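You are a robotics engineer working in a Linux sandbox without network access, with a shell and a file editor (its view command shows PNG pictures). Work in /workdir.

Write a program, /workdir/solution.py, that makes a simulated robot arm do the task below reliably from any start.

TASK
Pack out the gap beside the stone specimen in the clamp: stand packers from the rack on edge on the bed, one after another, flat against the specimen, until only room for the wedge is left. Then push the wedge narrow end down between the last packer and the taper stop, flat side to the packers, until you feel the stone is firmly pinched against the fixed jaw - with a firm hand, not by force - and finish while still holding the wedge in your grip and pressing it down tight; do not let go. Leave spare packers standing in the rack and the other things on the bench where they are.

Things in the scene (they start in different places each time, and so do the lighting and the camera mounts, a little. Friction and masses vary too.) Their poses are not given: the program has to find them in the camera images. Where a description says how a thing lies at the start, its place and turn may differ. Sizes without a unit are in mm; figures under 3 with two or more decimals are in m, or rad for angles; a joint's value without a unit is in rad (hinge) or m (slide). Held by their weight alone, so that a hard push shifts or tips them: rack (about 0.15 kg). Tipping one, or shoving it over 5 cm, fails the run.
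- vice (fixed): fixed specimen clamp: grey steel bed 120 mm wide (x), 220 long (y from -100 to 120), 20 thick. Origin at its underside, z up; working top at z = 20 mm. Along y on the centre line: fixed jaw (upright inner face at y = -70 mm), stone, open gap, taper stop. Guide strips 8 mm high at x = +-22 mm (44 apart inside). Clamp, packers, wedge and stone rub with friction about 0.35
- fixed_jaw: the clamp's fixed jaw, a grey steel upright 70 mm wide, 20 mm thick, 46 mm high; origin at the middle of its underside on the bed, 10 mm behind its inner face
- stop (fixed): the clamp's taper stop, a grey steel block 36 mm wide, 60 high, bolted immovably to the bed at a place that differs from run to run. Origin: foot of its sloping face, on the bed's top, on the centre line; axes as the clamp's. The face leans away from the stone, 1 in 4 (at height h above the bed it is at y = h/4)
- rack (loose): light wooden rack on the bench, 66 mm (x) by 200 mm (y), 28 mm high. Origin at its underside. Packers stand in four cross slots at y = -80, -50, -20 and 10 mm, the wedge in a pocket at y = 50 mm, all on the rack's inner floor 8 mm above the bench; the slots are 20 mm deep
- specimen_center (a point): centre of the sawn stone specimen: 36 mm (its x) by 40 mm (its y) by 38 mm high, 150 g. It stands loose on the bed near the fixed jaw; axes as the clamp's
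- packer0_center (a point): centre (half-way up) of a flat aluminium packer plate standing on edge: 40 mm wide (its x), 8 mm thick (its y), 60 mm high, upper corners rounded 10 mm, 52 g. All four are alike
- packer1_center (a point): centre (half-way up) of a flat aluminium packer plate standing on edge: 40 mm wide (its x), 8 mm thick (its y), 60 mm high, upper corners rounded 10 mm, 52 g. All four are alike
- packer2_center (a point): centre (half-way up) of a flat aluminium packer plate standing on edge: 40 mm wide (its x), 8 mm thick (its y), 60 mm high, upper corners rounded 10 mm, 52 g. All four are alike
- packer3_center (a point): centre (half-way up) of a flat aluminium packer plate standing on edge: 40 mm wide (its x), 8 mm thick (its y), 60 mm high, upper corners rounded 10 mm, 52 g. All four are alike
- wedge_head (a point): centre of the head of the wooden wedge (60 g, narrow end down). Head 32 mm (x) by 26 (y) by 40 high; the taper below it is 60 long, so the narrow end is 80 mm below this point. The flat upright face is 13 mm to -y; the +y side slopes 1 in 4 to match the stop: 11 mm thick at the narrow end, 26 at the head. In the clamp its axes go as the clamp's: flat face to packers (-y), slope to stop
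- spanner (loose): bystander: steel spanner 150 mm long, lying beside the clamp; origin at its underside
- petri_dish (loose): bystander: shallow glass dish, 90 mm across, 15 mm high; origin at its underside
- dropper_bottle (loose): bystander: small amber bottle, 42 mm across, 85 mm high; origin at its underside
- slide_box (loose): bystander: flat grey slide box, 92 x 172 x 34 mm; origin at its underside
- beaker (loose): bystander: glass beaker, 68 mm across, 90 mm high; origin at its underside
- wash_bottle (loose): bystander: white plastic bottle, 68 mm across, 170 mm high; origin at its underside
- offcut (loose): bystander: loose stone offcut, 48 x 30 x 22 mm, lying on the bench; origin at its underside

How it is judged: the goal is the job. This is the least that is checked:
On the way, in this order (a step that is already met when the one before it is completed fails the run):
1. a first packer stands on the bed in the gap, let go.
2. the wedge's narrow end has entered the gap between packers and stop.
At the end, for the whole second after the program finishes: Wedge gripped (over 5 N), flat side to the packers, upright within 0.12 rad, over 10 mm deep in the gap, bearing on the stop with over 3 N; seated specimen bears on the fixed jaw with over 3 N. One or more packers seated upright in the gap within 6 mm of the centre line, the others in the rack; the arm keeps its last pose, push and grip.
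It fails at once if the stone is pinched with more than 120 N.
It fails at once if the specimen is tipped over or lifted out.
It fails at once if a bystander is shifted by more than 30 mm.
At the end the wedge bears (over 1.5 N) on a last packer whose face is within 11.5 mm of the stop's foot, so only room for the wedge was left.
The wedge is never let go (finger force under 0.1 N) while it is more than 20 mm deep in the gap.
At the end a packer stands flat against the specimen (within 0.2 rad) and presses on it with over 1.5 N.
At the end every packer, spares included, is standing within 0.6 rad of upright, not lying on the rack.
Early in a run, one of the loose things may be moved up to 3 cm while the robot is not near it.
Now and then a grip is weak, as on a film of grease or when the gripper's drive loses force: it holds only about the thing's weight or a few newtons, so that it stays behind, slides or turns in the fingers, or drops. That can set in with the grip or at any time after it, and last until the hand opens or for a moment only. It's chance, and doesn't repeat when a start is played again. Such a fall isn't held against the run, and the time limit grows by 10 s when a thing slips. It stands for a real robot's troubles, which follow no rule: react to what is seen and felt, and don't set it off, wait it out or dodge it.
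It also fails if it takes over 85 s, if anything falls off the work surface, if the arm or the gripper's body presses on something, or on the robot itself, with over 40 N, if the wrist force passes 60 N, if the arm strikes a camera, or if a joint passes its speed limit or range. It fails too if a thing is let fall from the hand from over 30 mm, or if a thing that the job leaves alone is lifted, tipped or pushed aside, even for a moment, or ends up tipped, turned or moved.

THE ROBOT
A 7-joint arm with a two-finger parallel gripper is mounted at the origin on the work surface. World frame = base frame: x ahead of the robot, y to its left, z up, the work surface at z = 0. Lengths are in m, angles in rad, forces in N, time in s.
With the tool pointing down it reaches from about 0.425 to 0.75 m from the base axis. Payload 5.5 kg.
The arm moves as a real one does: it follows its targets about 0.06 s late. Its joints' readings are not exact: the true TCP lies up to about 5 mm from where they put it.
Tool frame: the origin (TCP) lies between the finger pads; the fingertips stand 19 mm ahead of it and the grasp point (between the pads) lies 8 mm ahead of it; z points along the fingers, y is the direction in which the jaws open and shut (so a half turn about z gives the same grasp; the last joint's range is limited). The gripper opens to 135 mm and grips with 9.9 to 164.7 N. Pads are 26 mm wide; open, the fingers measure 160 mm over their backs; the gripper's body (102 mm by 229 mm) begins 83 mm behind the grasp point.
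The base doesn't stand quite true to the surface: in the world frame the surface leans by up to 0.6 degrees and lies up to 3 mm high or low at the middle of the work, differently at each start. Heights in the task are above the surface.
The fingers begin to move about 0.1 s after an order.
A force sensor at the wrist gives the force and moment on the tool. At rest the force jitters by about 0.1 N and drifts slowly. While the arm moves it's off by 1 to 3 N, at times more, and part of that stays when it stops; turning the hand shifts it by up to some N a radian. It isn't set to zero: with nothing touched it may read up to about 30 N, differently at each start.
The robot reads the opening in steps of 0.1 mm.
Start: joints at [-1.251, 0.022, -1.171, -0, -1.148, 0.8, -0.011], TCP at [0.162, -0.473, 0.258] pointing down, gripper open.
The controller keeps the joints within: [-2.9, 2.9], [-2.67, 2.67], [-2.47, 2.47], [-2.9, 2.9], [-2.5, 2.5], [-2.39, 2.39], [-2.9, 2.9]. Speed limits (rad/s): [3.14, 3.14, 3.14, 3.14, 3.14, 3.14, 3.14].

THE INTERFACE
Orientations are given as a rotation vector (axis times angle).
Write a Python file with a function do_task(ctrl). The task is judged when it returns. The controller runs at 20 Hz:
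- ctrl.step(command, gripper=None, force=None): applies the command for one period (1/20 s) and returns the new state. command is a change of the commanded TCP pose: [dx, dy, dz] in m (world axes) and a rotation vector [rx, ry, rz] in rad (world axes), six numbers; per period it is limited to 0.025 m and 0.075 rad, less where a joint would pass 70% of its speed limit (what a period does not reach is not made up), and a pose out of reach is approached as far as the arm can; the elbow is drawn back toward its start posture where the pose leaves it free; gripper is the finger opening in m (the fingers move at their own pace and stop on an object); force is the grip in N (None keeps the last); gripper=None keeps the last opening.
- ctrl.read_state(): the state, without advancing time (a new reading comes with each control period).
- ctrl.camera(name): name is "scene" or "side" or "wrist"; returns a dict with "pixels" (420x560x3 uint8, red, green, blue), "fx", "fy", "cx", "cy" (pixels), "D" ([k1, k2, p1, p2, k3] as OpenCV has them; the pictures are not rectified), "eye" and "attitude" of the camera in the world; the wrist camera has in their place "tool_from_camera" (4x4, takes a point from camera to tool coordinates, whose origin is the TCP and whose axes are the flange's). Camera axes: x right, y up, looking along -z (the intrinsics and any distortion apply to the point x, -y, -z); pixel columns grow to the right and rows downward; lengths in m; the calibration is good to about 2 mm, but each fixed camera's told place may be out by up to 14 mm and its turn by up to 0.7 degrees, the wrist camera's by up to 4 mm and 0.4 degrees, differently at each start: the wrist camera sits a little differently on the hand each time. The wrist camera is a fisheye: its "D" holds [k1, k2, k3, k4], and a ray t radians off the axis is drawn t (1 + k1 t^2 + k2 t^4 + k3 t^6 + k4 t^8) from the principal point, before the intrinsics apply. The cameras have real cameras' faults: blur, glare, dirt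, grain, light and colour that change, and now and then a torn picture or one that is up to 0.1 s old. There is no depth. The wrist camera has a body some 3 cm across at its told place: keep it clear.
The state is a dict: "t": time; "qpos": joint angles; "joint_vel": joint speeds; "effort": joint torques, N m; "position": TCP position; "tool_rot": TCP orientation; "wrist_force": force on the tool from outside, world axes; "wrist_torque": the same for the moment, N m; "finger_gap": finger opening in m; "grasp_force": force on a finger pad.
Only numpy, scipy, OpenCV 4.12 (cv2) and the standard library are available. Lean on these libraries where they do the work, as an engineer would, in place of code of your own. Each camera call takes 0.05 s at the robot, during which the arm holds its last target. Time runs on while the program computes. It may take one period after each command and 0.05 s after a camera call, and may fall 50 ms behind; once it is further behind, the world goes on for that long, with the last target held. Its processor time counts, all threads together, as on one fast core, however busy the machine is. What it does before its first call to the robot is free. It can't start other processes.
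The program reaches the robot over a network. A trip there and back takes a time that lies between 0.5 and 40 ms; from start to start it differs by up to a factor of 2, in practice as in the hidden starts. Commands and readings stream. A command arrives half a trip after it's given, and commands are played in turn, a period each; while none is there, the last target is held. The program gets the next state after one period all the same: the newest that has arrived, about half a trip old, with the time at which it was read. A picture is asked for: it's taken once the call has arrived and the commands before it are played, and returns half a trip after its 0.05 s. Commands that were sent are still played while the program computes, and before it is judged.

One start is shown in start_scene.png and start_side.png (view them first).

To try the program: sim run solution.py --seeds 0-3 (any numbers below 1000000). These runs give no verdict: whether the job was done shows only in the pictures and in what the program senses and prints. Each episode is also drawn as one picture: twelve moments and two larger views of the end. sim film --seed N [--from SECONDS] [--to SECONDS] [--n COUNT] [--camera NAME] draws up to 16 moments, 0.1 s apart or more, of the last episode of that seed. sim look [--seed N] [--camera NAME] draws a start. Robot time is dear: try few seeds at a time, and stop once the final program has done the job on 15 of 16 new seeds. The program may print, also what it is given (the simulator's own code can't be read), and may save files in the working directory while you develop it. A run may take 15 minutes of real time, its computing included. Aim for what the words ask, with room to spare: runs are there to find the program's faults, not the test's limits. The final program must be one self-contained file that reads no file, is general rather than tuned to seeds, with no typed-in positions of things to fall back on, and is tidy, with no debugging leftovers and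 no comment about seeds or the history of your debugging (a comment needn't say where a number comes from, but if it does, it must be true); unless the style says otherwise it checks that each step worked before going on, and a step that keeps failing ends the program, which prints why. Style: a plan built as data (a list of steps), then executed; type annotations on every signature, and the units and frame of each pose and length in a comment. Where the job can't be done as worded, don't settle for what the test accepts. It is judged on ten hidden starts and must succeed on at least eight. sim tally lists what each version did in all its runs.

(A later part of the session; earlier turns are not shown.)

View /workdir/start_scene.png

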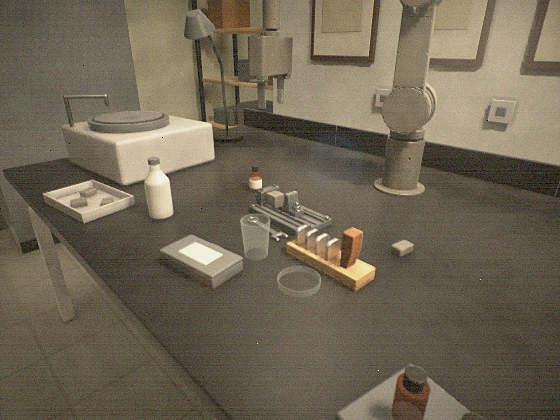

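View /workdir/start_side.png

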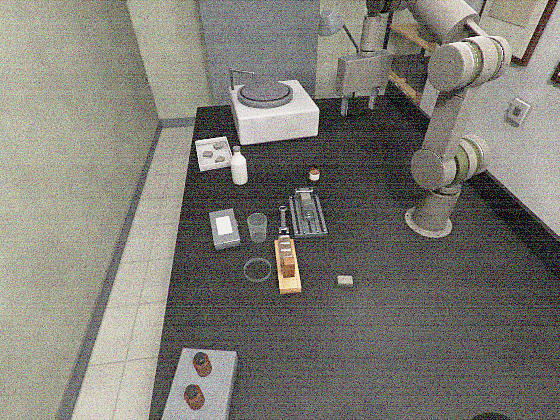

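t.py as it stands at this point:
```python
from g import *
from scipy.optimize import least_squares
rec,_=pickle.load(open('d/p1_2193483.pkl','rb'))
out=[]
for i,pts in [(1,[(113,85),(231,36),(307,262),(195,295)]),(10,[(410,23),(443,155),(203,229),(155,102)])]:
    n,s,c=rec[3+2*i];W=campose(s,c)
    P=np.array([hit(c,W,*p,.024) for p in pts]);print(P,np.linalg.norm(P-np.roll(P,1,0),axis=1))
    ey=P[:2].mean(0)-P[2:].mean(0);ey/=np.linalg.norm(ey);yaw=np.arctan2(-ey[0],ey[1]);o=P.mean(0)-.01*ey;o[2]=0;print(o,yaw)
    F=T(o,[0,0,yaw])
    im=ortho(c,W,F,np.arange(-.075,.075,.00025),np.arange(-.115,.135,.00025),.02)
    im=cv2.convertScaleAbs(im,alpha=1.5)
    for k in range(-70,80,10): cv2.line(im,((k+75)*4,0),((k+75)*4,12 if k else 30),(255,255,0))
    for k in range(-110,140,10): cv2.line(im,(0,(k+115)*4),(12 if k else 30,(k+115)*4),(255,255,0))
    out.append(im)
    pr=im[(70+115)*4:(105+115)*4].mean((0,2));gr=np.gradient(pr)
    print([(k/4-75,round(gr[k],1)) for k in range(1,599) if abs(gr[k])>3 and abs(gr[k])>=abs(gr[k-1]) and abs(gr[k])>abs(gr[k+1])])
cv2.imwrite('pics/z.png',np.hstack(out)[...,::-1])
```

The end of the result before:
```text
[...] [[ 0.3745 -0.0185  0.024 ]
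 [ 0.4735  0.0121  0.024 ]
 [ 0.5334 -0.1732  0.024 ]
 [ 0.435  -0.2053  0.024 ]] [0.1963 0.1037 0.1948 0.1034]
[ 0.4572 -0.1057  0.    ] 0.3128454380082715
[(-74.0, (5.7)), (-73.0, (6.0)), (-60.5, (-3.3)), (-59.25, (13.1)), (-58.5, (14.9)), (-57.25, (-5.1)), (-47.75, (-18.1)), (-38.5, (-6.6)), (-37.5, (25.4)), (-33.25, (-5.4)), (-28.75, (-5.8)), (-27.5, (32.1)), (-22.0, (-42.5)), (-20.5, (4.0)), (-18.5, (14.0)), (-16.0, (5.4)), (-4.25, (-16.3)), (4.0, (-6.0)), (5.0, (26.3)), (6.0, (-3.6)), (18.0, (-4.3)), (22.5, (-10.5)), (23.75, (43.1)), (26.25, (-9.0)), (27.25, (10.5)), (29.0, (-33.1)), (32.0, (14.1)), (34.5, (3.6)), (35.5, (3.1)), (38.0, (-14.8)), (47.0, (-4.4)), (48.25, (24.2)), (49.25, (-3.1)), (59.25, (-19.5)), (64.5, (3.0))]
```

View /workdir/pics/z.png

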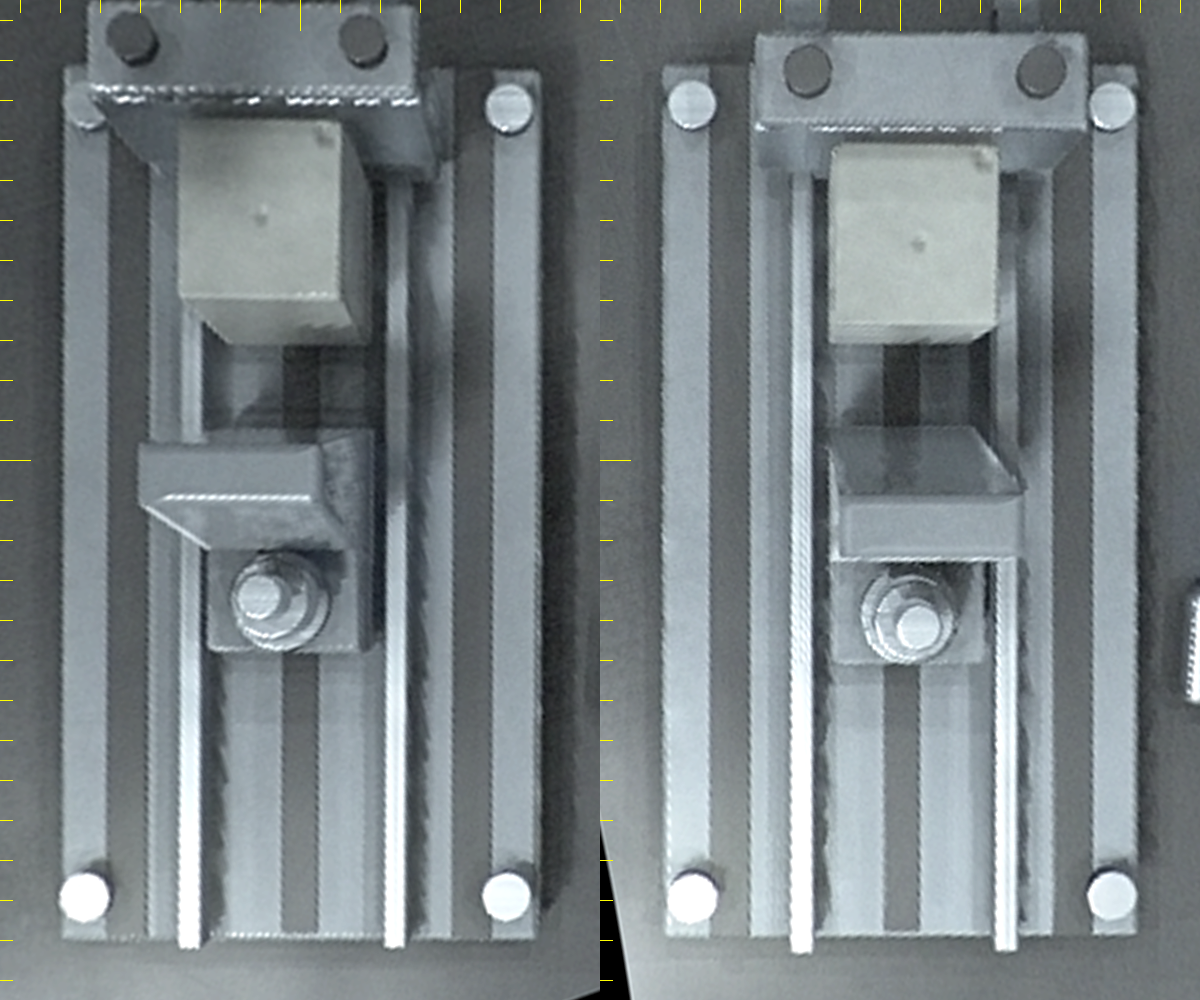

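```bash
cd /workdir; cat > t.py <<'E'
import numpy as np,pickle,cv2
rec,log=pickle.load(open('d/p1_2193483.pkl','rb'))
rec2,_=pickle.load(open('d/p1_2193616.pkl','rb'))
def cr(r,i,x,y): 
    a=(r[3+2*i][2]['pixels'].astype(float))
    return cv2.resize(np.clip(a[y:y+240,x:x+240,::-1]*1.3,0,255).astype(np.uint8),None,fx=3.4,fy=3.4,interpolation=cv2.INTER_CUBIC)
cv2.imwrite('pics/z.png',np.vstack([np.hstack([cr(rec,6,50,0),cr(rec,4,260,100)]),np.hstack([cr(rec2,6,280,0),cr(rec2,5,100,0)])]))
E
python3 t.py
```

View /workdir/pics/z.png

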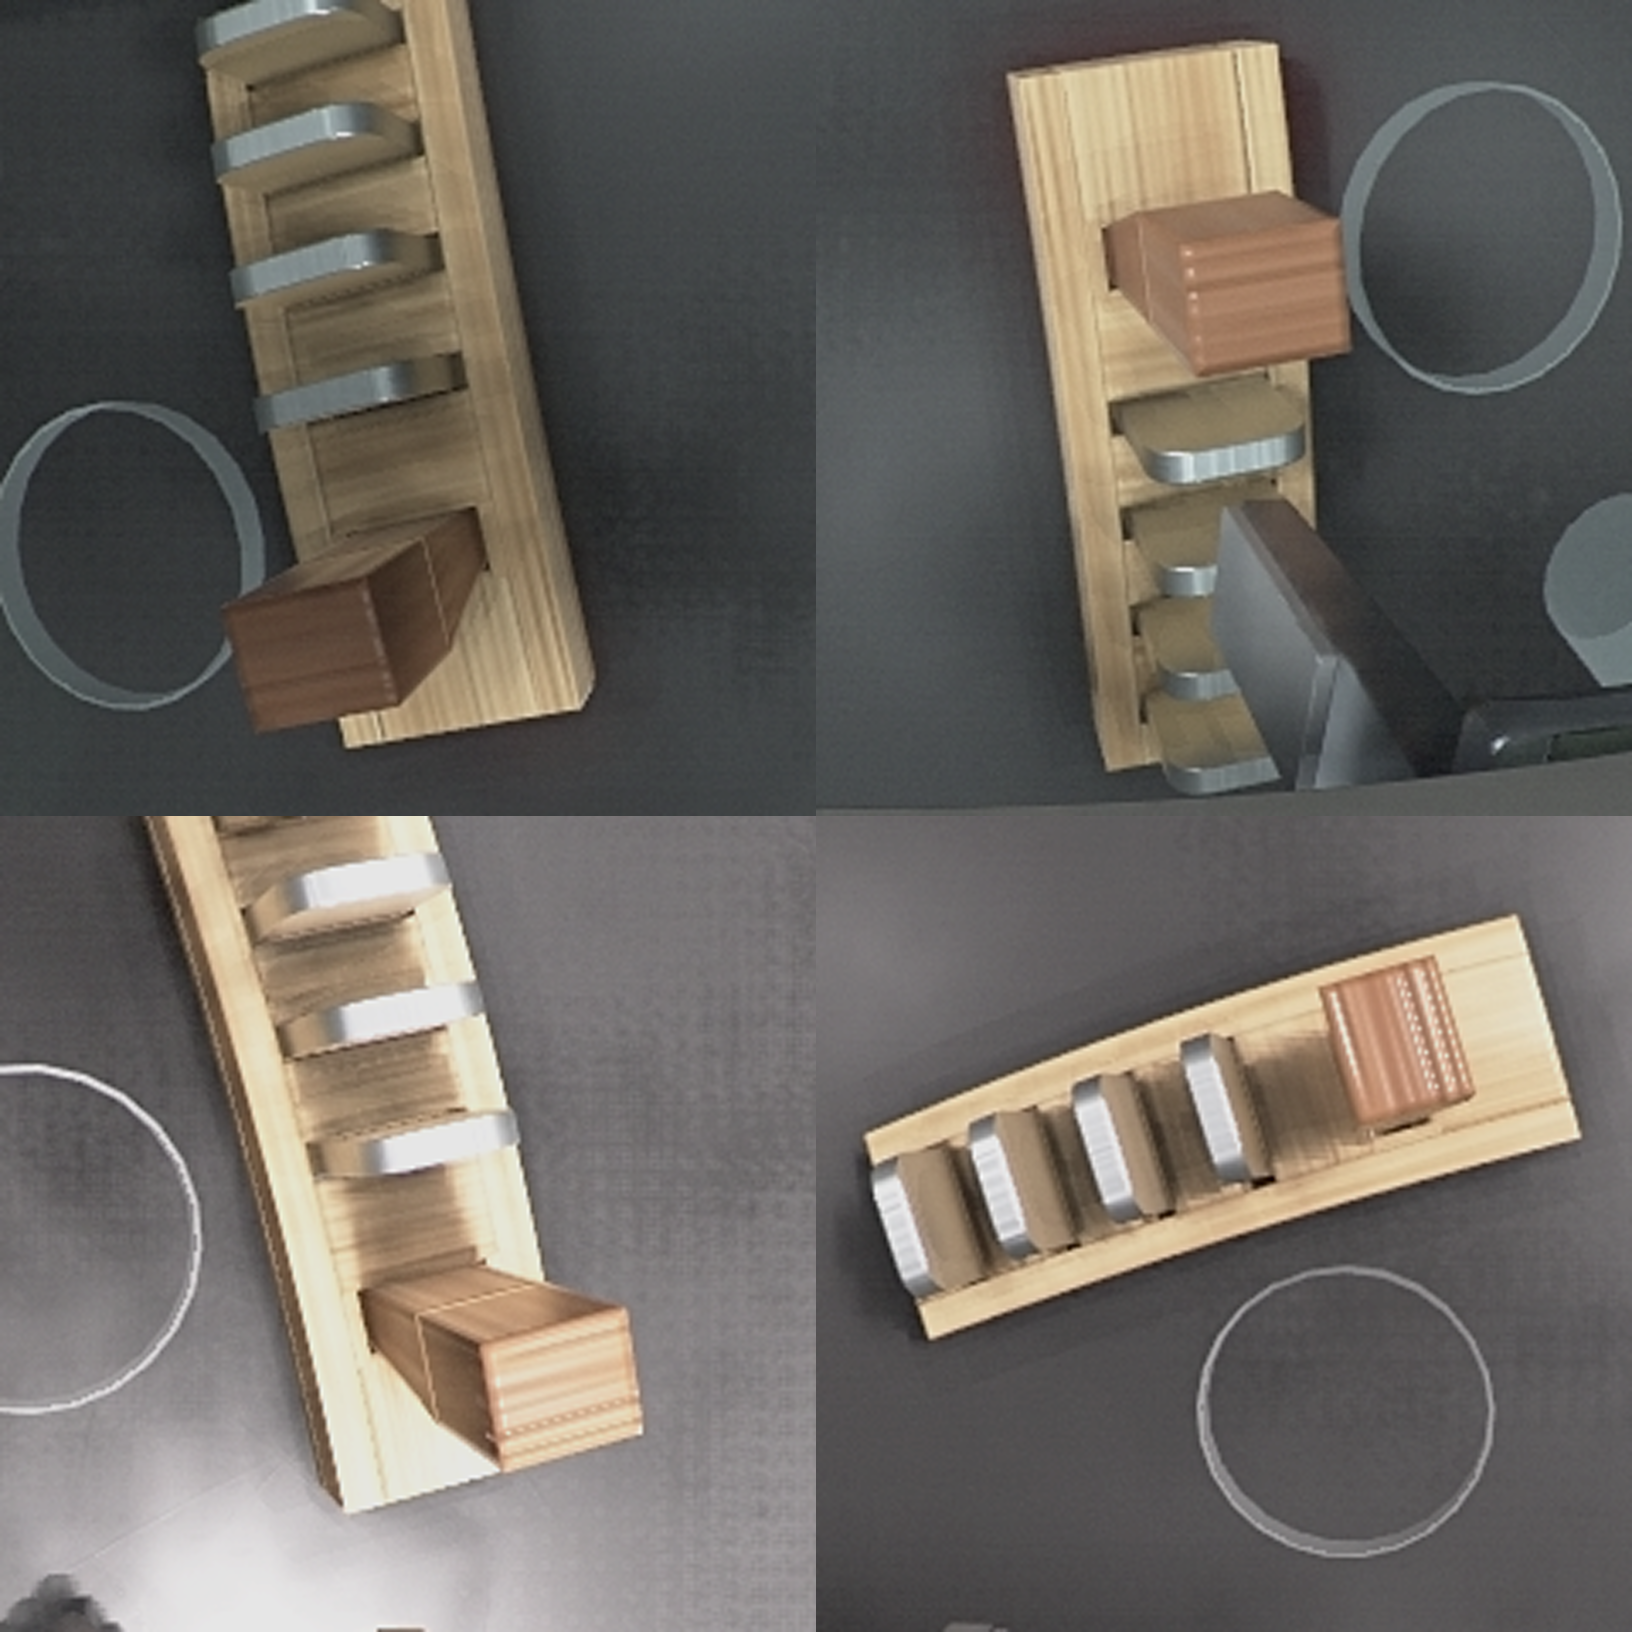

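```bash
cd /workdir; cat > vis.py <<'E'
from __future__ import annotations

from dataclasses import dataclass, field
from typing import Any, Callable, Sequence

import cv2
import numpy as np
from scipy.optimize import least_squares
from scipy.spatial import ConvexHull
from scipy.spatial.transform import Rotation

cv2.setNumThreads(1)

Array = np.ndarray
MM = 1e-3

# ------------------------------------------------------------------ geometry
# A pose is a 4x4 matrix (m) that takes points from a thing's own frame to its parent's.


def pose(xyz: Sequence[float] = (0, 0, 0), rotvec: Sequence[float] = (0, 0, 0)) -> Array:
    """Pose from a position (m) and a rotation vector (rad), both in the parent frame."""
    matrix = np.eye(4)
    matrix[:3, :3] = cv2.Rodrigues(np.array(rotvec, float))[0]
    matrix[:3, 3] = xyz
    return matrix


def apply(frame: Array, points: Array) -> Array:
    """Points (m) given in `frame`, expressed in its parent."""
    return points @ frame[:3, :3].T + frame[:3, 3]


def turn_of(frame: Array) -> Array:
    """Rotation vector (rad) of a pose."""
    return Rotation.from_matrix(frame[:3, :3]).as_rotvec()


def box(x: Sequence[float], y: Sequence[float], z: Sequence[float]) -> Array:
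    """Corners of the box with these extents."""
    return np.array([(a, b, c) for a in x for b in y for c in z], float)


def prism(half_width: float, outline: Sequence[Sequence[float]]) -> Array:
    """Corners of a (y, z) outline drawn out along x."""
    return np.array([(x, y, z) for x in (-half_width, half_width) for y, z in outline], float)


# ------------------------------------------------------------------ models of the things
# An edge sample is a row: point (m), tangent, direction in which the picture channel falls,
# the normals of the two faces that meet there, channel, signed (1) or of either contrast (0).
# The builders take mm in the thing's own frame.
GREY, WOOD, RED = 0, 1, 2


def line(a: Sequence[float], b: Sequence[float], falls: Sequence[float], channel: int = GREY,
         signed: bool = True, spacing: float = 5.0,
         faces: Sequence[float] = (0, 0, 0, 0, 0, 0)) -> Array:
    start, span = np.array(a, float), np.subtract(b, a)
    length = np.linalg.norm(span)
    count = max(1, round(length / spacing))
    return np.array([np.r_[(start + span * (k + 0.5) / count) * MM, span / length, falls, faces,
                           channel, signed] for k in range(count)])


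def ring(centre: Sequence[float], radius: float, signed: bool, bright: bool = True) -> Array:
    """Rim of a level disc that is brighter or darker than its surroundings."""
    rows = []
    for angle in np.linspace(0, 2 * np.pi, 14, endpoint=False):
        out = np.array([np.cos(angle), np.sin(angle), 0.0])
        rows.append(np.r_[(centre + radius * out) * MM, -out[1], out[0], 0, out if bright else -out,
                          np.zeros(6), GREY, signed])
    return np.array(rows)


def outline(corners: Array, channel: int, signed: bool, spacing: float, creases: bool = False) -> Array:
    """Edges of a convex solid; without `creases` they count only where they bound its silhouette."""
    hull = ConvexHull(corners)
    rows = []
    for i, neighbours in enumerate(hull.neighbors):
        for j in neighbours[neighbours > i]:
            first, second = hull.equations[i, :3], hull.equations[j, :3]
            if first @ second < 0.9999:
                a, b = corners[np.intersect1d(hull.simplices[i], hull.simplices[j])]
                rows.append(line(a, b, first + second, channel, signed, spacing,
                                 np.zeros(6) if creases else np.r_[first, second]))
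    return np.vstack(rows)


def solid(corners: Array) -> Array:
    """Face planes (m) of a convex solid with corners in mm."""
    return np.unique(ConvexHull(corners * MM).equations.round(7), axis=0)


@dataclass(eq=False)
class Body:
    """A rigid thing: its pose in its parent (the world if None), its edges and what it hides."""
    local: Array
    parent: Body | None = None
    edges: Array = field(default_factory=lambda: np.zeros((0, 17)))
    solids: Sequence[Array] = ()

    def world(self) -> Array:
        return self.local if self.parent is None else self.parent.world() @ self.local


def clamp_edges() -> Array:
    """Bed with its dark slots, guide strips and bolt heads, and the fixed jaw."""
    rows = [line((-60, y, 20), (60, y, 20), (0, np.sign(y), 0), signed=False) for y in (-100, 120)]
    for s in (-1, 1):
        rows += [line((s * 48, -80, 20), (s * 48, 100, 20), (-s, 0, 0), spacing=7),
                 line((s * 38, -95, 20), (s * 38, 116, 20), (s, 0, 0), spacing=7),
                 line((s * 4.5, 55, 20), (s * 4.5, 116, 20), (-s, 0, 0)),
                 line((s * 22, -65, 28), (s * 22, 118, 28), (-s, 0, 0), spacing=12),
                 line((s * 27, -65, 28), (s * 27, 118, 28), (s, 0, 0), spacing=12),
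                 ring(np.array([s * 52, -90, 24]), 5.6, True), ring(np.array([s * 52, 110, 24]), 5.6, True),
                 ring(np.array([s * 24, -80, 68]), 4.8, True, bright=False)]
    return np.vstack(rows)


JAW = box((-35, 35), (-90, -70), (20, 66))
STOP_BLOCK = prism(18, [(0, 0), (15, 60), (27, 60), (27, 0)])
STOP_HEEL = box((-18, 18), (27, 54), (0, 12))
STONE = box((-18, 18), (-20, 20), (-19, 19))
RACK = box((-33, 33), (-100, 100), (0, 28))
WEDGE = prism(16, [(-13, 20), (13, 20), (13, -20), (-2, -80), (-13, -80)])
PACKER_RIM = [(-20, -30), (-20, 20), (-18.7, 25), (-15, 28.7), (-10, 30),
              (10, 30), (15, 28.7), (18.7, 25), (20, 20), (20, -30)]      # (x, z)
PACKER = np.array([(x, y, z) for x, z in PACKER_RIM for y in (-4, 4)], float)


def packer_edges() -> Array:
    """The bare top band of a packer, grey against the wood it stands in and mirrors."""
    rows = [line((a[0], y, a[1]), (b[0], y, b[1]), (0, -y, 0), WOOD, spacing=2)
            for a, b in zip(PACKER_RIM[2:7], PACKER_RIM[3:8]) for y in (-4, 4)]
    rows += [line((x, -3, 22), (x, 3, 22), (-x, 0, 0), WOOD, spacing=1.5) for x in (-19.8, 19.8)]
    return np.vstack(rows)


# ------------------------------------------------------------------ pictures
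class View:
    """One wrist picture with the hand's pose when it was taken."""

    def __init__(self, shot: dict[str, Any], hand: Array, gap: float, mount: Body) -> None:
        # hand: TCP pose in the world; gap: finger opening, m; mount: camera pose in the tool frame
        self.hand, self.mount = Body(hand), mount
        self.focal = np.array([shot["fx"], shot["fy"]])
        self.centre = np.array([shot["cx"], shot["cy"]])
        self.fisheye = np.r_[np.asarray(shot["D"])[3::-1], 1.0]
        self.pixels = shot["pixels"]
        red, green, blue = cv2.split(cv2.GaussianBlur(self.pixels.astype(np.float32), (0, 0), 0.7))
        total = red + green + blue + 45
        self.channels = [np.log(total), 4 * (red - blue) / total, 8 * (red - green) / total]
        half = gap / 2 / MM
        self.hand.solids = [solid(box((-56, 56), (-130, 130), (-150, -72)))] + [
            solid(box((-15, 15), (s * (half - 0.5), s * (half + 16)), (-80, 21))) for s in (-1, 1)]

    def camera(self) -> Array:
        return self.hand.local @ self.mount.local

    def project(self, points: Array) -> Array:
        """Pixels of world points (m)."""
        camera = self.camera()
        seen = (points - camera[:3, 3]) @ camera[:3, :3] * (1, -1, -1)
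        radius = np.hypot(seen[..., 0], seen[..., 1]) + 1e-12
        angle = np.arctan2(radius, seen[..., 2])
        scale = angle * np.polyval(self.fisheye, angle ** 2) / radius
        return seen[..., :2] * scale[..., None] * self.focal + self.centre

    def sample(self, channel: int, pixels: Array) -> Array:
        return cv2.remap(self.channels[channel], pixels.astype(np.float32), None, cv2.INTER_LINEAR,
                         borderMode=cv2.BORDER_REPLICATE)

    def in_sight(self, points: Array, bodies: Sequence[Body]) -> Array:
        """Which world points (m) lie in the picture, hidden neither by the hand nor by `bodies`."""
        pixels = self.project(points)
        clear = np.all((pixels > 5) & (pixels < np.array(self.pixels.shape[1::-1]) - 6), axis=1)
        for body in (self.hand, *bodies):
            to_body = np.linalg.inv(body.world())
            ends, eye = apply(to_body, points), apply(to_body, self.camera()[:3, 3])
            for planes in body.solids:
                outside = planes[:, :3] @ eye + planes[:, 3] + 0.3 * MM
                rate = (ends - eye) @ planes[:, :3].T + 1e-12
                crossing = -outside / rate
                enter = np.where(rate < 0, crossing, 0).max(axis=1)
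                leave = np.where(rate > 0, crossing, 1).min(axis=1)
                clear &= enter >= np.minimum(leave, 1)
        return clear

    def edge_profiles(self, body: Body, bodies: Sequence[Body], reach: float
                      ) -> tuple[Array, Array, Array, Array]:
        """For each visible edge sample of `body`: its row, pixel and normal in the picture, and the
        contrast found at half-pixel steps up to `reach` pixels either way along that normal."""
        frame, rows = body.world(), body.edges
        to_eye = apply(np.linalg.inv(frame), self.camera()[:3, 3]) - rows[:, :3]
        bounding = (rows[:, 9:12] * to_eye).sum(1) * (rows[:, 12:15] * to_eye).sum(1) <= 0
        rows = rows[bounding & self.in_sight(apply(frame, rows[:, :3]), bodies)]
        steps = np.arange(-reach - 0.5, reach + 0.75, 0.5)
        pixels = self.project(apply(frame, rows[:, :3]))
        along = self.project(apply(frame, rows[:, :3] + rows[:, 3:6] * MM)) - pixels
        falls = self.project(apply(frame, rows[:, :3] + rows[:, 6:9] * 0.1 * MM)) - pixels
        along /= np.linalg.norm(along, axis=1, keepdims=True) + 1e-9
        normals = along[:, ::-1] * (1, -1)
        normals *= np.where((normals * falls).sum(1) < 0, -1, 1)[:, None]
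        values = np.zeros((len(rows), len(steps)))
        for channel in np.unique(rows[:, 15]).astype(int):
            pick = rows[:, 15] == channel
            grid = pixels[pick, None] + normals[pick, None] * steps[:, None]
            values[pick] = np.mean([self.sample(channel, grid + k * along[pick, None])
                                    for k in (-1.3, 0, 1.3)], axis=0)
        contrast = values[:, :-2] - values[:, 2:]
        return rows, pixels, normals, np.where(rows[:, 16:] > 0, contrast, np.abs(contrast))


EDGE_CONTRAST = 0.04   # change of a channel per pixel that counts as half a clear edge


def clearness(contrast: Array) -> Array:
    """Contrast squeezed into -1..1."""
    return contrast / (np.abs(contrast) + EDGE_CONTRAST)


def support(views: Sequence[View], body: Body, bodies: Sequence[Body]) -> float:
    """How clearly the pictures show the edges of `body` where it is believed to be, 0..1."""
    found = np.concatenate([view.edge_profiles(body, bodies, 0.5)[3].max(axis=1) for view in views])
    return float(clearness(found).sum() / max(len(found), 10))


def sweep(views: Sequence[View], body: Body, bodies: Sequence[Body], shifts: Sequence[Array]) -> None:
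    """Move `body` by whichever of `shifts` (poses in its own frame) the pictures support best."""
    start, scores = body.local, []
    for shift in shifts:
        body.local = start @ shift
        scores.append(support(views, body, bodies))
    body.local = start @ shifts[int(np.argmax(scores))]


def fit(views: Sequence[View], bodies: Sequence[Body], free: dict[Body, Sequence[float]],
        reaches: Sequence[float]) -> None:
    """Adjust the poses in `free` until the edges of `bodies` lie on those in the pictures.

    `free` gives the spread expected of each pose in its own frame: x, y, z (mm) and turns about them
    (degrees), 0 where it cannot vary. `reaches` is the search distance (pixels) of each round."""
    spread = np.array(list(free.values()), float) * np.repeat([MM, np.pi / 180], 3)
    varies = spread > 0
    starts = [body.local for body in free]

    def place(values: Array) -> None:
        change = np.zeros_like(spread)
        change[varies] = values * spread[varies]
        for body, start, six in zip(free, starts, change):
            body.local = start @ pose(six[:3], six[3:])

    def misses(values: Array) -> Array:
        place(values)
        frames = {body: body.world() for body in bodies}
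        parts = [values]
        for view, matches, targets, normals, weights in pairs:
            points = np.vstack([apply(frames[body], own) for body, own in matches])
            miss = ((view.project(points) - targets) * normals).sum(1) / tolerance
            parts.append(weights * np.sign(miss) * np.sqrt(np.log1p(miss ** 2)))
        return np.concatenate(parts)

    values = np.zeros(varies.sum())
    for reach in reaches:
        tolerance, pairs = max(0.5, reach / 4), []
        for view in views:
            matches, found = [], []
            for body in bodies:
                rows, pixels, normals, contrast = view.edge_profiles(body, bodies, reach)
                steps = np.arange(-reach, reach + 0.25, 0.5)
                best = np.argmax(contrast * np.exp(-0.5 * (steps / reach) ** 2), axis=1)
                inner = np.clip(best, 1, len(steps) - 2)
                left, peak, right = (contrast[np.arange(len(rows)), inner + k] for k in (-1, 0, 1))
                between = np.clip((right - left) / np.maximum(2 * (2 * peak - left - right), 1e-6), -1, 1)
                targets = pixels + normals * (steps[inner] + 0.5 * between)[:, None]
                matches.append((body, rows[:, :3]))
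                found.append((targets, normals, np.maximum(clearness(peak), 0) * (best == inner)))
            pairs.append((view, matches, *map(np.concatenate, zip(*found))))
        values = least_squares(misses, values, method="lm", max_nfev=4 * (len(values) + 1), ftol=1e-3).x
        place(values)


# ------------------------------------------------------------------ first sighting from high up
PLAN_STEP = 2.5 * MM                                   # cell of the top-down plan of the bench
PLAN_X, PLAN_Y = (0.25, 0.85), (-0.45, 0.50)           # its extent: the arm's reach and a margin, m, world


def plan_of(view: View, height: float) -> tuple[Array, Array]:
    """The channels as seen straight down on the level `height` (m, world), and where they are valid."""
    x, y = np.meshgrid(np.arange(*PLAN_X, PLAN_STEP), np.arange(*PLAN_Y, PLAN_STEP))
    points = np.dstack([x, y, np.full_like(x, height)])
    pixels = view.project(points)
    valid = view.in_sight(points.reshape(-1, 3), ()).reshape(x.shape)
    return np.array([view.sample(channel, pixels) for channel in (GREY, WOOD, RED)]), valid


def best_match(plan: Array, paint: Callable[[Array, Array], Array], yaws: Array) -> Array:
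    """World pose on the bench at which the pattern `paint(x, y)` (mm, own frame) fits the plan best."""
    half = round(0.135 / PLAN_STEP)
    x, y = np.meshgrid(*2 * [np.arange(-half, half + 1) * PLAN_STEP / MM])
    best_score, best_pose = -np.inf, np.eye(4)
    for yaw in yaws:
        pattern = paint(x * np.cos(yaw) + y * np.sin(yaw), y * np.cos(yaw) - x * np.sin(yaw))
        scores = cv2.filter2D(plan.astype(np.float32), -1, pattern.astype(np.float32),
                              borderType=cv2.BORDER_CONSTANT)
        _, score, _, (column, row) = cv2.minMaxLoc(scores)
        if score > best_score:
            best_score = score
            best_pose = pose((PLAN_X[0] + column * PLAN_STEP, PLAN_Y[0] + row * PLAN_STEP, 0), (0, 0, yaw))
    return best_pose


def band(value: Array, low: float, high: float) -> Array:
    """1 between the limits (mm), 0 outside, with soft sides."""
    return np.clip(np.minimum(value - low, high - value) / 3 + 0.5, 0, 1)


def paint_clamp(x: Array, y: Array) -> Array:
    side = np.abs(x)
    rails = band(side, 48, 58) + 0.6 * band(side, 23, 38) - 1.5 * band(side, 38, 48) - 0.4 * band(side, 62, 72)
    middle = 0.4 * band(side, 5, 18) - 1.2 * band(side, -5, 4.5)
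    bolts = sum(band(np.hypot(side - 52, y - at), -5, 5.5) for at in (-90, 110))
    return rails * band(y, -100, 120) + middle * band(y, 65, 120) + 2 * bolts


def paint_rack(x: Array, y: Array) -> Array:
    return 2 * band(x, -33, 33) * band(y, -100, 100) - band(x, -46, 46) * band(y, -113, 113)


def sight_clamp(view: View) -> Array:
    """Rough world pose of the clamp, from the stripes of its bed."""
    channels, valid = plan_of(view, 20 * MM)
    detail = channels[GREY] - cv2.GaussianBlur(channels[GREY], (0, 0), 4)
    return best_match(np.tanh(detail / 0.12) * valid, paint_clamp, np.radians(np.arange(-60, 61, 2.5)))


def sight_rack(view: View) -> Array:
    """Rough world pose of the rack, from the colour of its wood."""
    channels, valid = plan_of(view, 28 * MM)
    wood = np.clip(channels[WOOD] - np.median(channels[WOOD][valid]), 0, 0.4)
    return best_match(wood * valid, paint_rack, np.radians(np.arange(-60, 61, 2.5)))
E
cat > dbg.py <<'E'
import numpy as np,cv2
def draw(view,bodies,scale=3,size=(200,300),gain=1.4):
    im=cv2.resize(cv2.convertScaleAbs(view.pixels[...,::-1],alpha=gain),None,fx=scale,fy=scale,interpolation=cv2.INTER_CUBIC)
    al=[]
    for b in bodies:
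        r,p,n,c=view.edge_profiles(b,bodies,.5)
        for q,k in zip(p,c.max(1)):
            cv2.circle(im,tuple(np.round(((q+.5)*scale-.5)*8).astype(int)),9,(0,255,0) if k>.04 else (0,0,255),-1,cv2.LINE_AA,3)
        al.append(p)
    al=np.vstack(al)
    c=(al.min(0)+al.max(0))/2 if len(al) else np.array([280,210])
    x=int(np.clip(c[0]-size[0]/2,0,560-size[0])*scale);y=int(np.clip(c[1]-size[1]/2,0,420-size[1])*scale)
    return im[y:y+int(size[1]*scale),x:x+int(size[0]*scale)]
def grid(ims,n,path):
    ims=list(ims)
    while len(ims)%n: ims.append(ims[0]*0)
    cv2.imwrite(path,np.vstack([np.hstack(ims[i:i+n]) for i in range(0,len(ims),n)]))
E
cat > t.py <<'E'
from vis import *
from dbg import *
import pickle,time
np.set_printoptions(suppress=True,linewidth=200,precision=2)
ims=[]
def six(M): return np.r_[M[:3,3]*1e3,np.degrees(turn_of(M))]
for f,idx in [('d/p1_2193483.pkl',[1,2,7,8,10]),('d/p1_2193616.pkl',[0,2,8,9,10])]:
    rec,_=pickle.load(open(f,'rb'))
    M0=rec[2][2]['tool_from_camera'];mount=Body(M0.copy())
    V=[View(c,pose(s['position'],s['tool_rot']),s['finger_gap'],mount) for n,s,c in rec[3::2]]
    t=time.process_time()
    C=sight_clamp(V[11]);K=sight_rack(V[11]);print(six(C),six(K),time.process_time()-t)
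    clamp=Body(C,None,clamp_edges(),[solid(JAW)])
    stone=Body(pose((0,-.049,.039)),clamp,outline(STONE,GREY,True,4),[solid(STONE)])
    stop=Body(pose((0,0,.02)),clamp,np.vstack([outline(STOP_BLOCK,GREY,False,4,True),outline(STOP_HEEL,GREY,False,4,True)]),[solid(STOP_BLOCK),solid(STOP_HEEL)])
    fit([V[11]],[clamp,stone],{clamp:(5,5,2,.3,.3,3)},[5,3,2]);print(six(clamp.local))
    vs=[V[i] for i in idx]
    t=time.process_time()
    fit(vs,[clamp,stone],{clamp:(5,5,3,.5,.5,3),mount:(3,3,3,.3,.3,.3)},[10,6,4])
    print(time.process_time()-t)
    sweep(vs,stop,[clamp,stone,stop],[pose((0,y*MM,0)) for y in np.arange(-20,20,.7)])
    print(time.process_time()-t)
    fit(vs,[clamp,stone,stop],{clamp:(2,2,2,.5,.5,1),mount:(2,2,2,.3,.3,.3),stop:(0,2,0,0,0,0),stone:(2,2,0,0,0,3),**{v.hand:(.3,.3,.3,.05,.05,.05) for v in vs}},[3,2])
    print(time.process_time()-t)
    print('clamp',six(clamp.local),'stop',six(stop.local),'stone',six(stone.local),'mount',(mount.local-M0)[:3,3]*1e3,six(np.linalg.inv(M0)@mount.local))
    print([support(vs,b,[clamp,stone,stop]) for b in (clamp,stone,stop)])
    ims+=[draw(vs[i],[clamp,stone,stop],size=(200,260)) for i in (1,3,4)]
    pickle.dump((mount.local,clamp.local,stop.local,stone.local,K,[v.hand.local for v in V]),open(f+'.fit','wb'))
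grid(ims,3,'pics/z.png')
E
OMP_NUM_THREADS=1 python3 t.py
```

View /workdir/pics/z.png

```text
[ 457.5 -105.     0.     0.     0.    17.5] [612.5 147.5   0.    0.    0.    0. ] 0.369726123
[ 458.44 -106.08    0.7     0.22    0.49   17.76]
0.05234793000000004
0.1871032920000001
0.34527559200000013
clamp [ 455.73 -102.42   -0.04    0.05    0.79   17.87] stop [ 0.   -8.19 20.    0.    0.    0.  ] stone [ -0.32 -49.02  39.     0.     0.     0.2 ] mount [-1.21  3.01 -0.87] [ 3.01 -1.41  0.47  0.57 -0.11 -0.08]
[0.7699735513957241, 0.7855345980852749, 0.6714369167727231]
[ 537.5 -202.5    0.     0.     0.   -10. ] [450. 140.   0.   0.   0.  15.] 0.35021308500000004
[ 536.83 -205.87   -0.24   -0.35    0.16   -9.3 ]
0.050945878999999916
0.18127460899999992
0.3368498790000001
clamp [ 540.54 -210.87   -3.14    0.5    -0.28   -9.1 ] stop [ 0.   -8.94 20.    0.    0.    0.  ] stone [ -1.5  -49.84  39.     0.     0.    -0.19] mount [-1.62 -0.47 -3.16] [-0.47 -2.48  2.54 -0.39  0.03 -0.09]
[0.8118057386039969, 0.5569943663976106, 0.5610764140184256]
```

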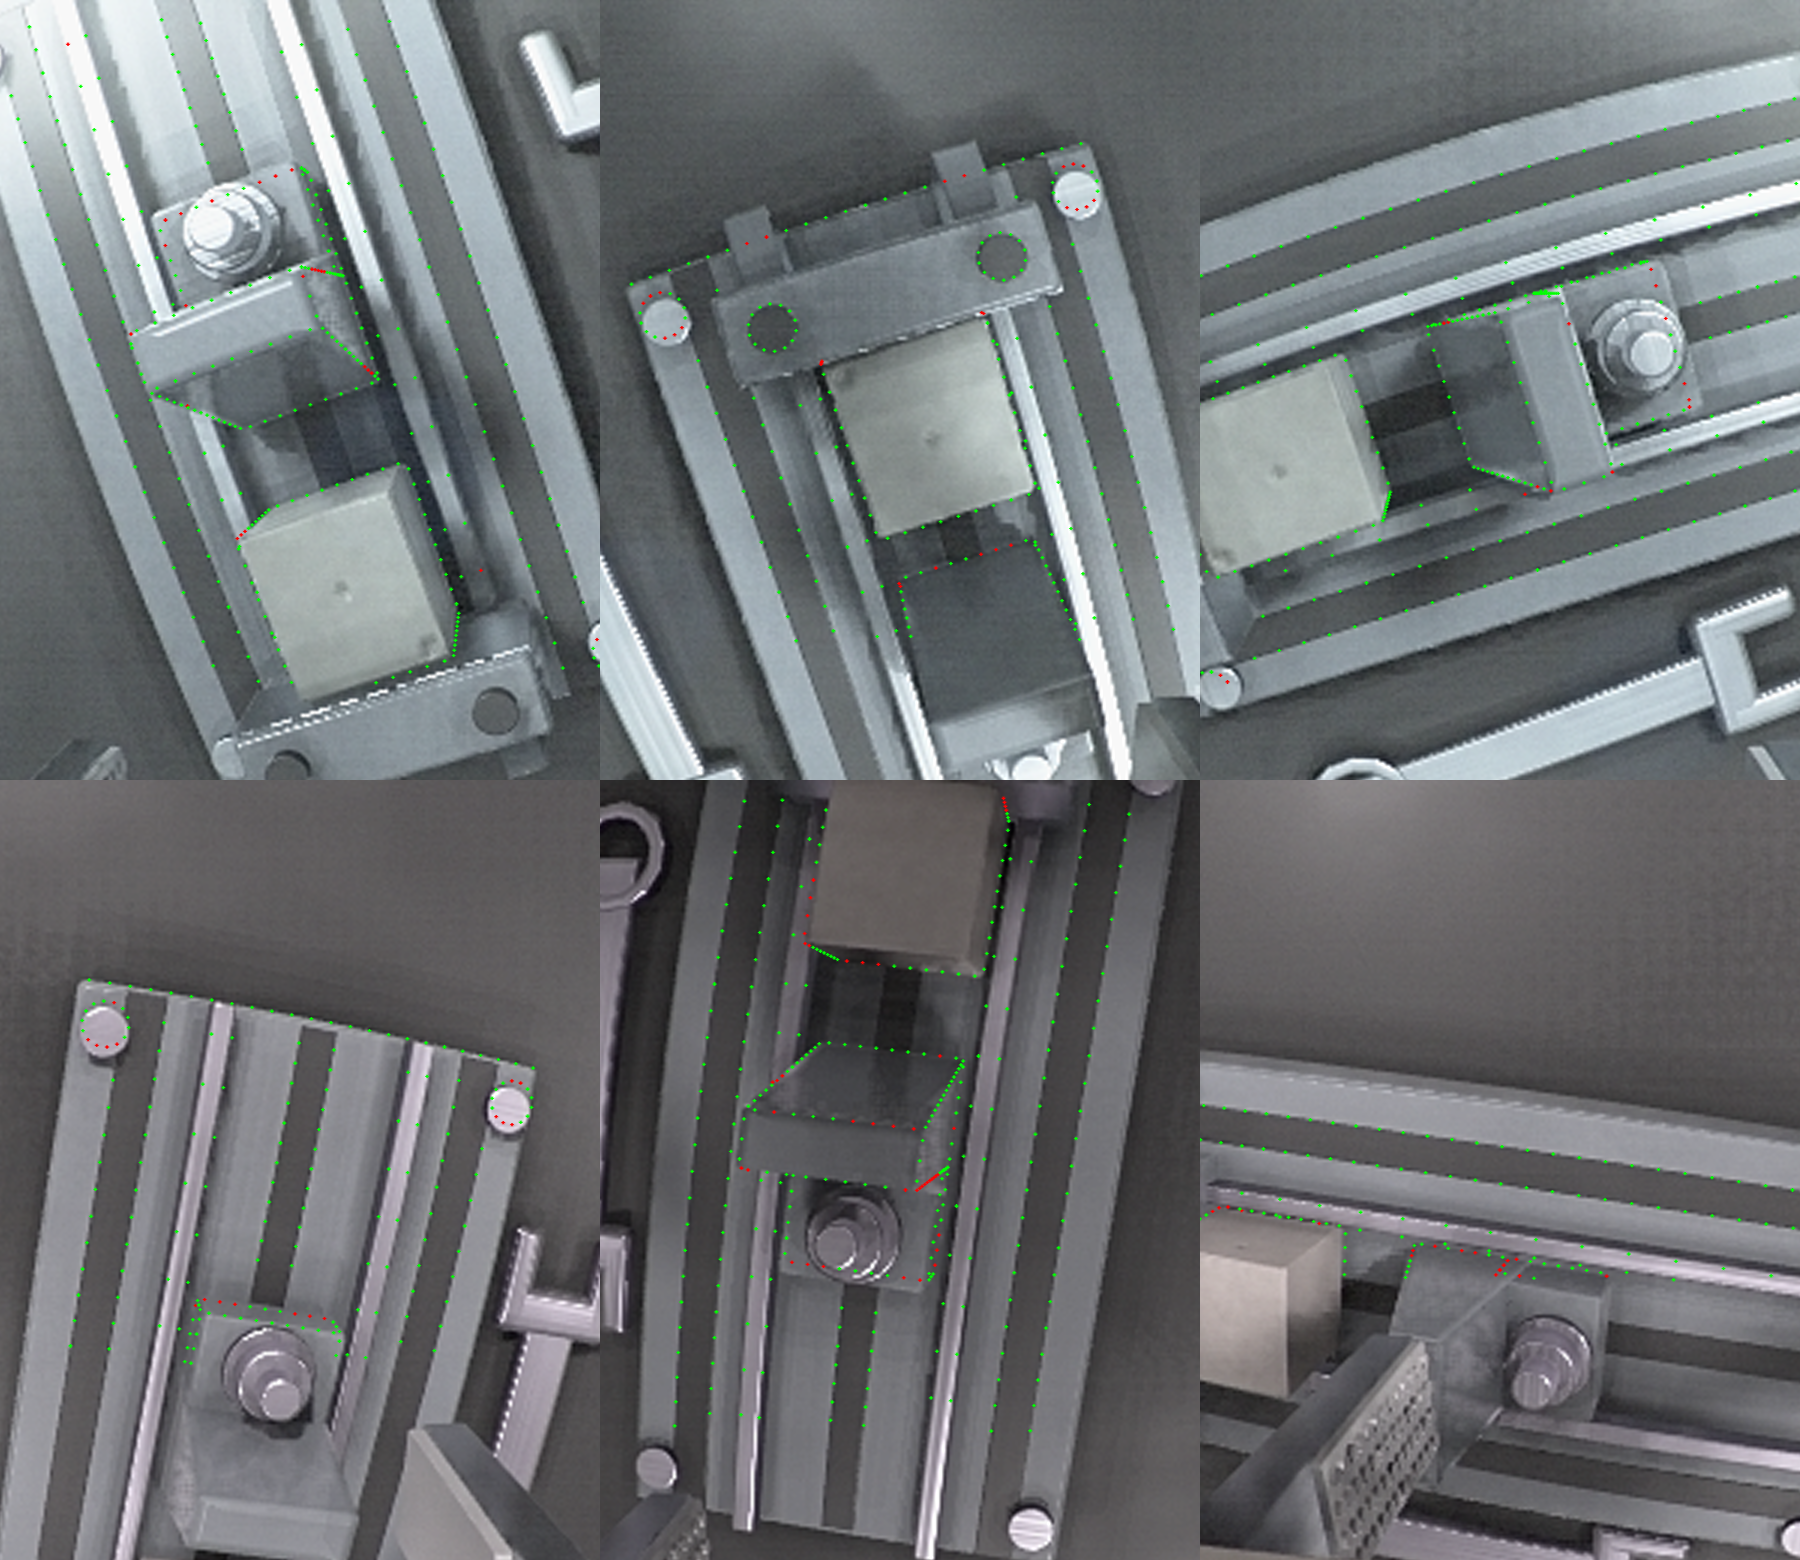

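```bash
cd /workdir; python3 - <<'E'
s=open('vis.py').read()
s=s.replace("s * 52, -90, 24","s * 52, -88, 24").replace("s * 52, 110, 24","s * 52, 108, 24").replace("(-90, 110)","(-88, 108)")
s=s.replace("box((-56, 56), (-130, 130), (-150, -72))","box((-27, 27), (-130, 130), (-150, -75))")
s=s.replace("box((-18, 18), (27, 54), (0, 12))","box((-17, 17), (27, 55), (0, 16))")
open('vis.py','w').write(s)
E
cat > rec.py <<'E'

_do_task = do_task
class _Rec:
    def __init__(s, c): s.c, s.log, s.shots = c, [], []
    def step(s, cmd, gripper=None, force=None):
        st = s.c.step(cmd, gripper=gripper, force=force); s.log.append((np.array(cmd), gripper, force, st)); return st
    def read_state(s): return s.c.read_state()
    def camera(s, n):
        c = s.c.camera(n); s.shots.append((n, s.c.read_state(), c)); return c
def do_task(ctrl):
    import pickle, time
    r = _Rec(ctrl)
    try: _do_task(r)
    finally:
        name = f'/workdir/d/r{int(time.time()*10)%10000000}.pkl'
        print('saved', name)
        pickle.dump((r.shots, r.log), open(name, 'wb'))
E
cat > exp.py <<'E'

def six(M): return np.r_[M[:3,3]*1e3,np.degrees(turn_of(M))].round(1)
def hand_at(frame,xyz,quarter=-1):
    return frame@pose(np.array(xyz)*MM,(0,0,quarter*np.pi/2))@pose(rotvec=(np.pi,0,0))
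class Arm:
    def __init__(s,ctrl):
        s.ctrl=ctrl;s.state=ctrl.read_state();s.target=s.hand()
    def hand(s): return pose(s.state['position'],s.state['tool_rot'])
    def step(s,goal=None,**k):
        goal=s.target if goal is None else goal
        s.state=s.ctrl.step(np.r_[goal[:3,3]-s.target[:3,3],turn_of(goal@np.linalg.inv(s.target))],**k);s.target=goal
    def move(s,goal,v=.4,a=1.5):
        st=s.target;d=goal[:3,3]-st[:3,3];r=turn_of(goal@np.linalg.inv(st));L=np.linalg.norm(d)
        n=int(np.ceil(20*max(1.57*L/v,1.57*np.linalg.norm(r)/1.45,2.22*np.sqrt(L/a),.15)))
        for u in (1-np.cos(np.linspace(0,np.pi,n+1)[1:]))/2:
            g=pose(rotvec=r*u)@st;g[:3,3]=st[:3,3]+d*u;s.step(g)
    def wait(s,n,**k):
        for i in range(n): s.step(**k)
    def force(s): return np.array(s.state['wrist_force'])
def do_task(ctrl):
    np.set_printoptions(suppress=True,linewidth=200,precision=2)
    arm=Arm(ctrl);mount=Body(np.array(ctrl.camera('wrist')['tool_from_camera']));M0=mount.local.copy()
    def look():
        arm.wait(4);c=ctrl.camera('wrist');arm.state=ctrl.read_state()
        return View(c,arm.hand(),arm.state['finger_gap'],mount)
    def say(*a): print(f"{arm.state['t']:.1f}",*a)
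    arm.move(hand_at(np.eye(4),(550,40,350),2))
    v=look()
    clamp=Body(sight_clamp(v),None,clamp_edges(),[solid(JAW)])
    stone=Body(pose((0,-.049,.039)),clamp,outline(STONE,GREY,True,4),[solid(STONE)])
    stop=Body(pose((0,0,.02)),clamp,np.vstack([outline(STOP_BLOCK,GREY,False,4,True),outline(STOP_HEEL,GREY,False,4,True)]),[solid(STOP_BLOCK),solid(STOP_HEEL)])
    rack=Body(sight_rack(v),None,outline(RACK,WOOD,True,5),[solid(RACK)])
    packers=[Body(pose((0,y*MM,.038)),rack,packer_edges(),[solid(PACKER)]) for y in (10,-20,-50,-80)]
    wedge=Body(pose((0,.05,.088)),rack,outline(WEDGE,RED,True,3),[solid(WEDGE)])
    fit([v],[clamp,stone],{clamp:(5,5,2,.1,.1,3)},[5,3])
    say(six(clamp.local),six(rack.local))
    vs=[]
    for q in (1,2,3):
        arm.move(hand_at(clamp.local,(0,0,130),q));vs.append(look())
    CB=[clamp,stone,stop]
    fit(vs,[clamp,stone],{clamp:(5,5,3,.5,.5,3),mount:(3,3,3,.3,.3,.3)},[10,6,4])
    sweep(vs,stop,CB,[pose((0,y*MM,0)) for y in np.arange(-20,20,.7)])
    fit(vs,CB,{clamp:(2,2,2,.5,.5,1),mount:(2,2,2,.3,.3,.3),stop:(0,2,0,0,0,0),stone:(2,2,0,0,0,3),**{v.hand:(.2,.2,.2,.03,.03,.03) for v in vs}},[3,2])
    say('clamp',six(clamp.local),'stop',six(stop.local),'stone',six(stone.local),'mount',(mount.local-M0)[:3,3]*1e3,[support(vs,b,CB) for b in CB])
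    foot=stop.local[1,3]/MM;n=int((foot+30-2.5)//8);C=clamp.local
    arm.step(gripper=.056)
    RB=[rack,wedge]+packers
    def feel(F,d,lim,speed,thr):
        arm.wait(3);f0=arm.force();d=F[:3,:3]@np.array(d,float);
        for i in range(int(lim/speed*20)):
            arm.step(pose(d*speed*MM/20)@arm.target)
            f=arm.force()-f0
            if -f@d>thr:break
        for i in range(4):
            say('  ',apply(np.linalg.inv(F),arm.target[:3,3])*1e3,apply(np.linalg.inv(F),arm.hand()[:3,3])*1e3,(arm.force()-f0)@F[:3,:3]);arm.step()
    for k in range(n):
        p=packers[k]
        arm.move(hand_at(rack.local,(0,p.local[1,3]/MM+10,155)));v=look()
        rack.local=sight_rack(v)
        fit([v],RB,{rack:(5,5,3,.4,.4,3)},[8,4])
        fit([v],RB,{rack:(2,2,2,.4,.4,1),wedge:(1.5,3,0,3,2,2),**{q:(1,1,0,0,0,1) for q in RB[2:]}},[5,3,2])
        say('rack',six(rack.local),six(p.local),six(wedge.local),[round(support([v],b,RB),2) for b in RB])
        G=p.world();RB.remove(p)
        arm.move(hand_at(G,(0,10,70)));arm.move(hand_at(G,(0,10,18)),v=.15);look()
        arm.wait(10,gripper=0.03,force=40);say(arm.state['finger_gap'],arm.state['grasp_force']);look()
        arm.move(hand_at(G,(0,10,45)),v=.1);look()
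        arm.move(hand_at(G,(0,10,135)));look()
        face=-30+8*k
        y=face+4+10+3.5
        arm.move(hand_at(C,(0,y,20+48+75)));look()
        arm.move(hand_at(C,(0,y,20+48+12)),v=.1);look()
        feel(C,(0,0,-1),16,10,3)
        arm.move(pose((0,0,.002))@arm.target)
        feel(C,(0,-1,0),7,6,3)
        arm.move(pose(C[:3,1]*.001)@arm.target);look()
        arm.wait(8,gripper=.056)
        arm.move(hand_at(C,(0,y,155)));look()
    arm.move(hand_at(rack.local,(0,50,155)));v=look()
    fit([v],RB,{rack:(2,2,2,.4,.4,1),wedge:(1.5,3,0,3,2,2)},[5,3,2]);say(six(wedge.local))
    G=rack.world()@pose(wedge.local[:3,3])
    arm.move(hand_at(G,(0,0,5)),v=.15);look()
    arm.wait(12,gripper=0.02,force=60);say(arm.state['finger_gap'],arm.state['grasp_force']);look()
    arm.move(hand_at(G,(0,0,105)));look()
    y=-30+8*n+13+3
    arm.move(hand_at(C,(0,y,20+85+75)));look()
    arm.move(hand_at(C,(0,y,20+85+52)),v=.1);look()
E
cat vis.py exp.py rec.py > dev.py; sim run dev.py --seeds 1
```

```text
seed 1: stopped at 29.32 s: the force at the wrist passed 60 N (29.32 s, 1.43 s of it while the program computed)
  peaks (forces smoothed over 0.04 s; joint_speed as a share of its limit): {'wrist_N': 62.66, 'joint_speed': 0.45}
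  printed:
    2.9 [ 458.4 -106.3    0.9   -0.     0.1   17.8] [632.5 147.5   0.    0.    0.    7.5]
    9.2 clamp [ 455.7 -102.2   -0.3    0.2    0.6   17.9] stop [ 0.  -8.2 20.   0.   0.   0. ] stone [ -0.4 -49.2  39.    0.    0.   -0.1] mount [-0.01  2.01 -1.25] [0.8227016235879088, 0.8365934896474561, 0.6399977416426867]
    11.1 rack [635.4 178.2   8.3  -1.   -0.1   9.8] [ 0.1 10.9 38.   0.   0.   0.1] [ 1.5 42.9 88.  -2.3 -2.4  3.1] [0.64, 0.71, 0.2, 0.66, 0.67, 0.69]
    13.3 0.031724 40.000409223139286
    18.9    [ -0.  -12.5  74.5] [  4.49 -17.1   79.23] [-0.44 -7.23  3.89]
    18.9    [ -0.  -12.5  74.5] [  4.71 -17.25  78.67] [-0.52 -8.28  4.09]
    19.0    [ -0.  -12.5  74.5] [  4.78 -17.36  78.26] [ 1.15 -5.97  2.26]
    19.0    [ -0.  -12.5  74.5] [  4.77 -17.43  78.11] [ 1.62 -5.52  2.38]
    19.5    [ -0.02 -13.39  76.5 ] [  4.73 -17.47  78.06] [ 3.35  5.15 -1.2 ]
    19.6    [ -0.02 -13.39  76.5 ] [  4.7  -17.51  78.05] [ 4.81  8.47 -2.03]
    19.6    [ -0.02 -13.39  76.5 ] [  4.66 -17.52  78.04] [ 4.9   9.56 -2.21]
    19.7    [ -0.02 -13.39  76.5 ] [  4.67 -17.51  78.05] [ 5.05  9.7  -2.16]
    23.1 rack [641.3 152.1  10.2   0.5  -1.2   9.5] [ -0.3 -20.9  38.    0.    0.    0.7] [ 0.3 41.2 88.  -0.9 -4.4  0.8] [0.67, 0.39, 0.66, 0.69, 0.71]
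    25.2 0.039243 40.034015670244116
    saved /workdir/d/r2196999.pkl
seed 1 drawn, picture: /workdir/pics/film_6_1.png
1 run
```

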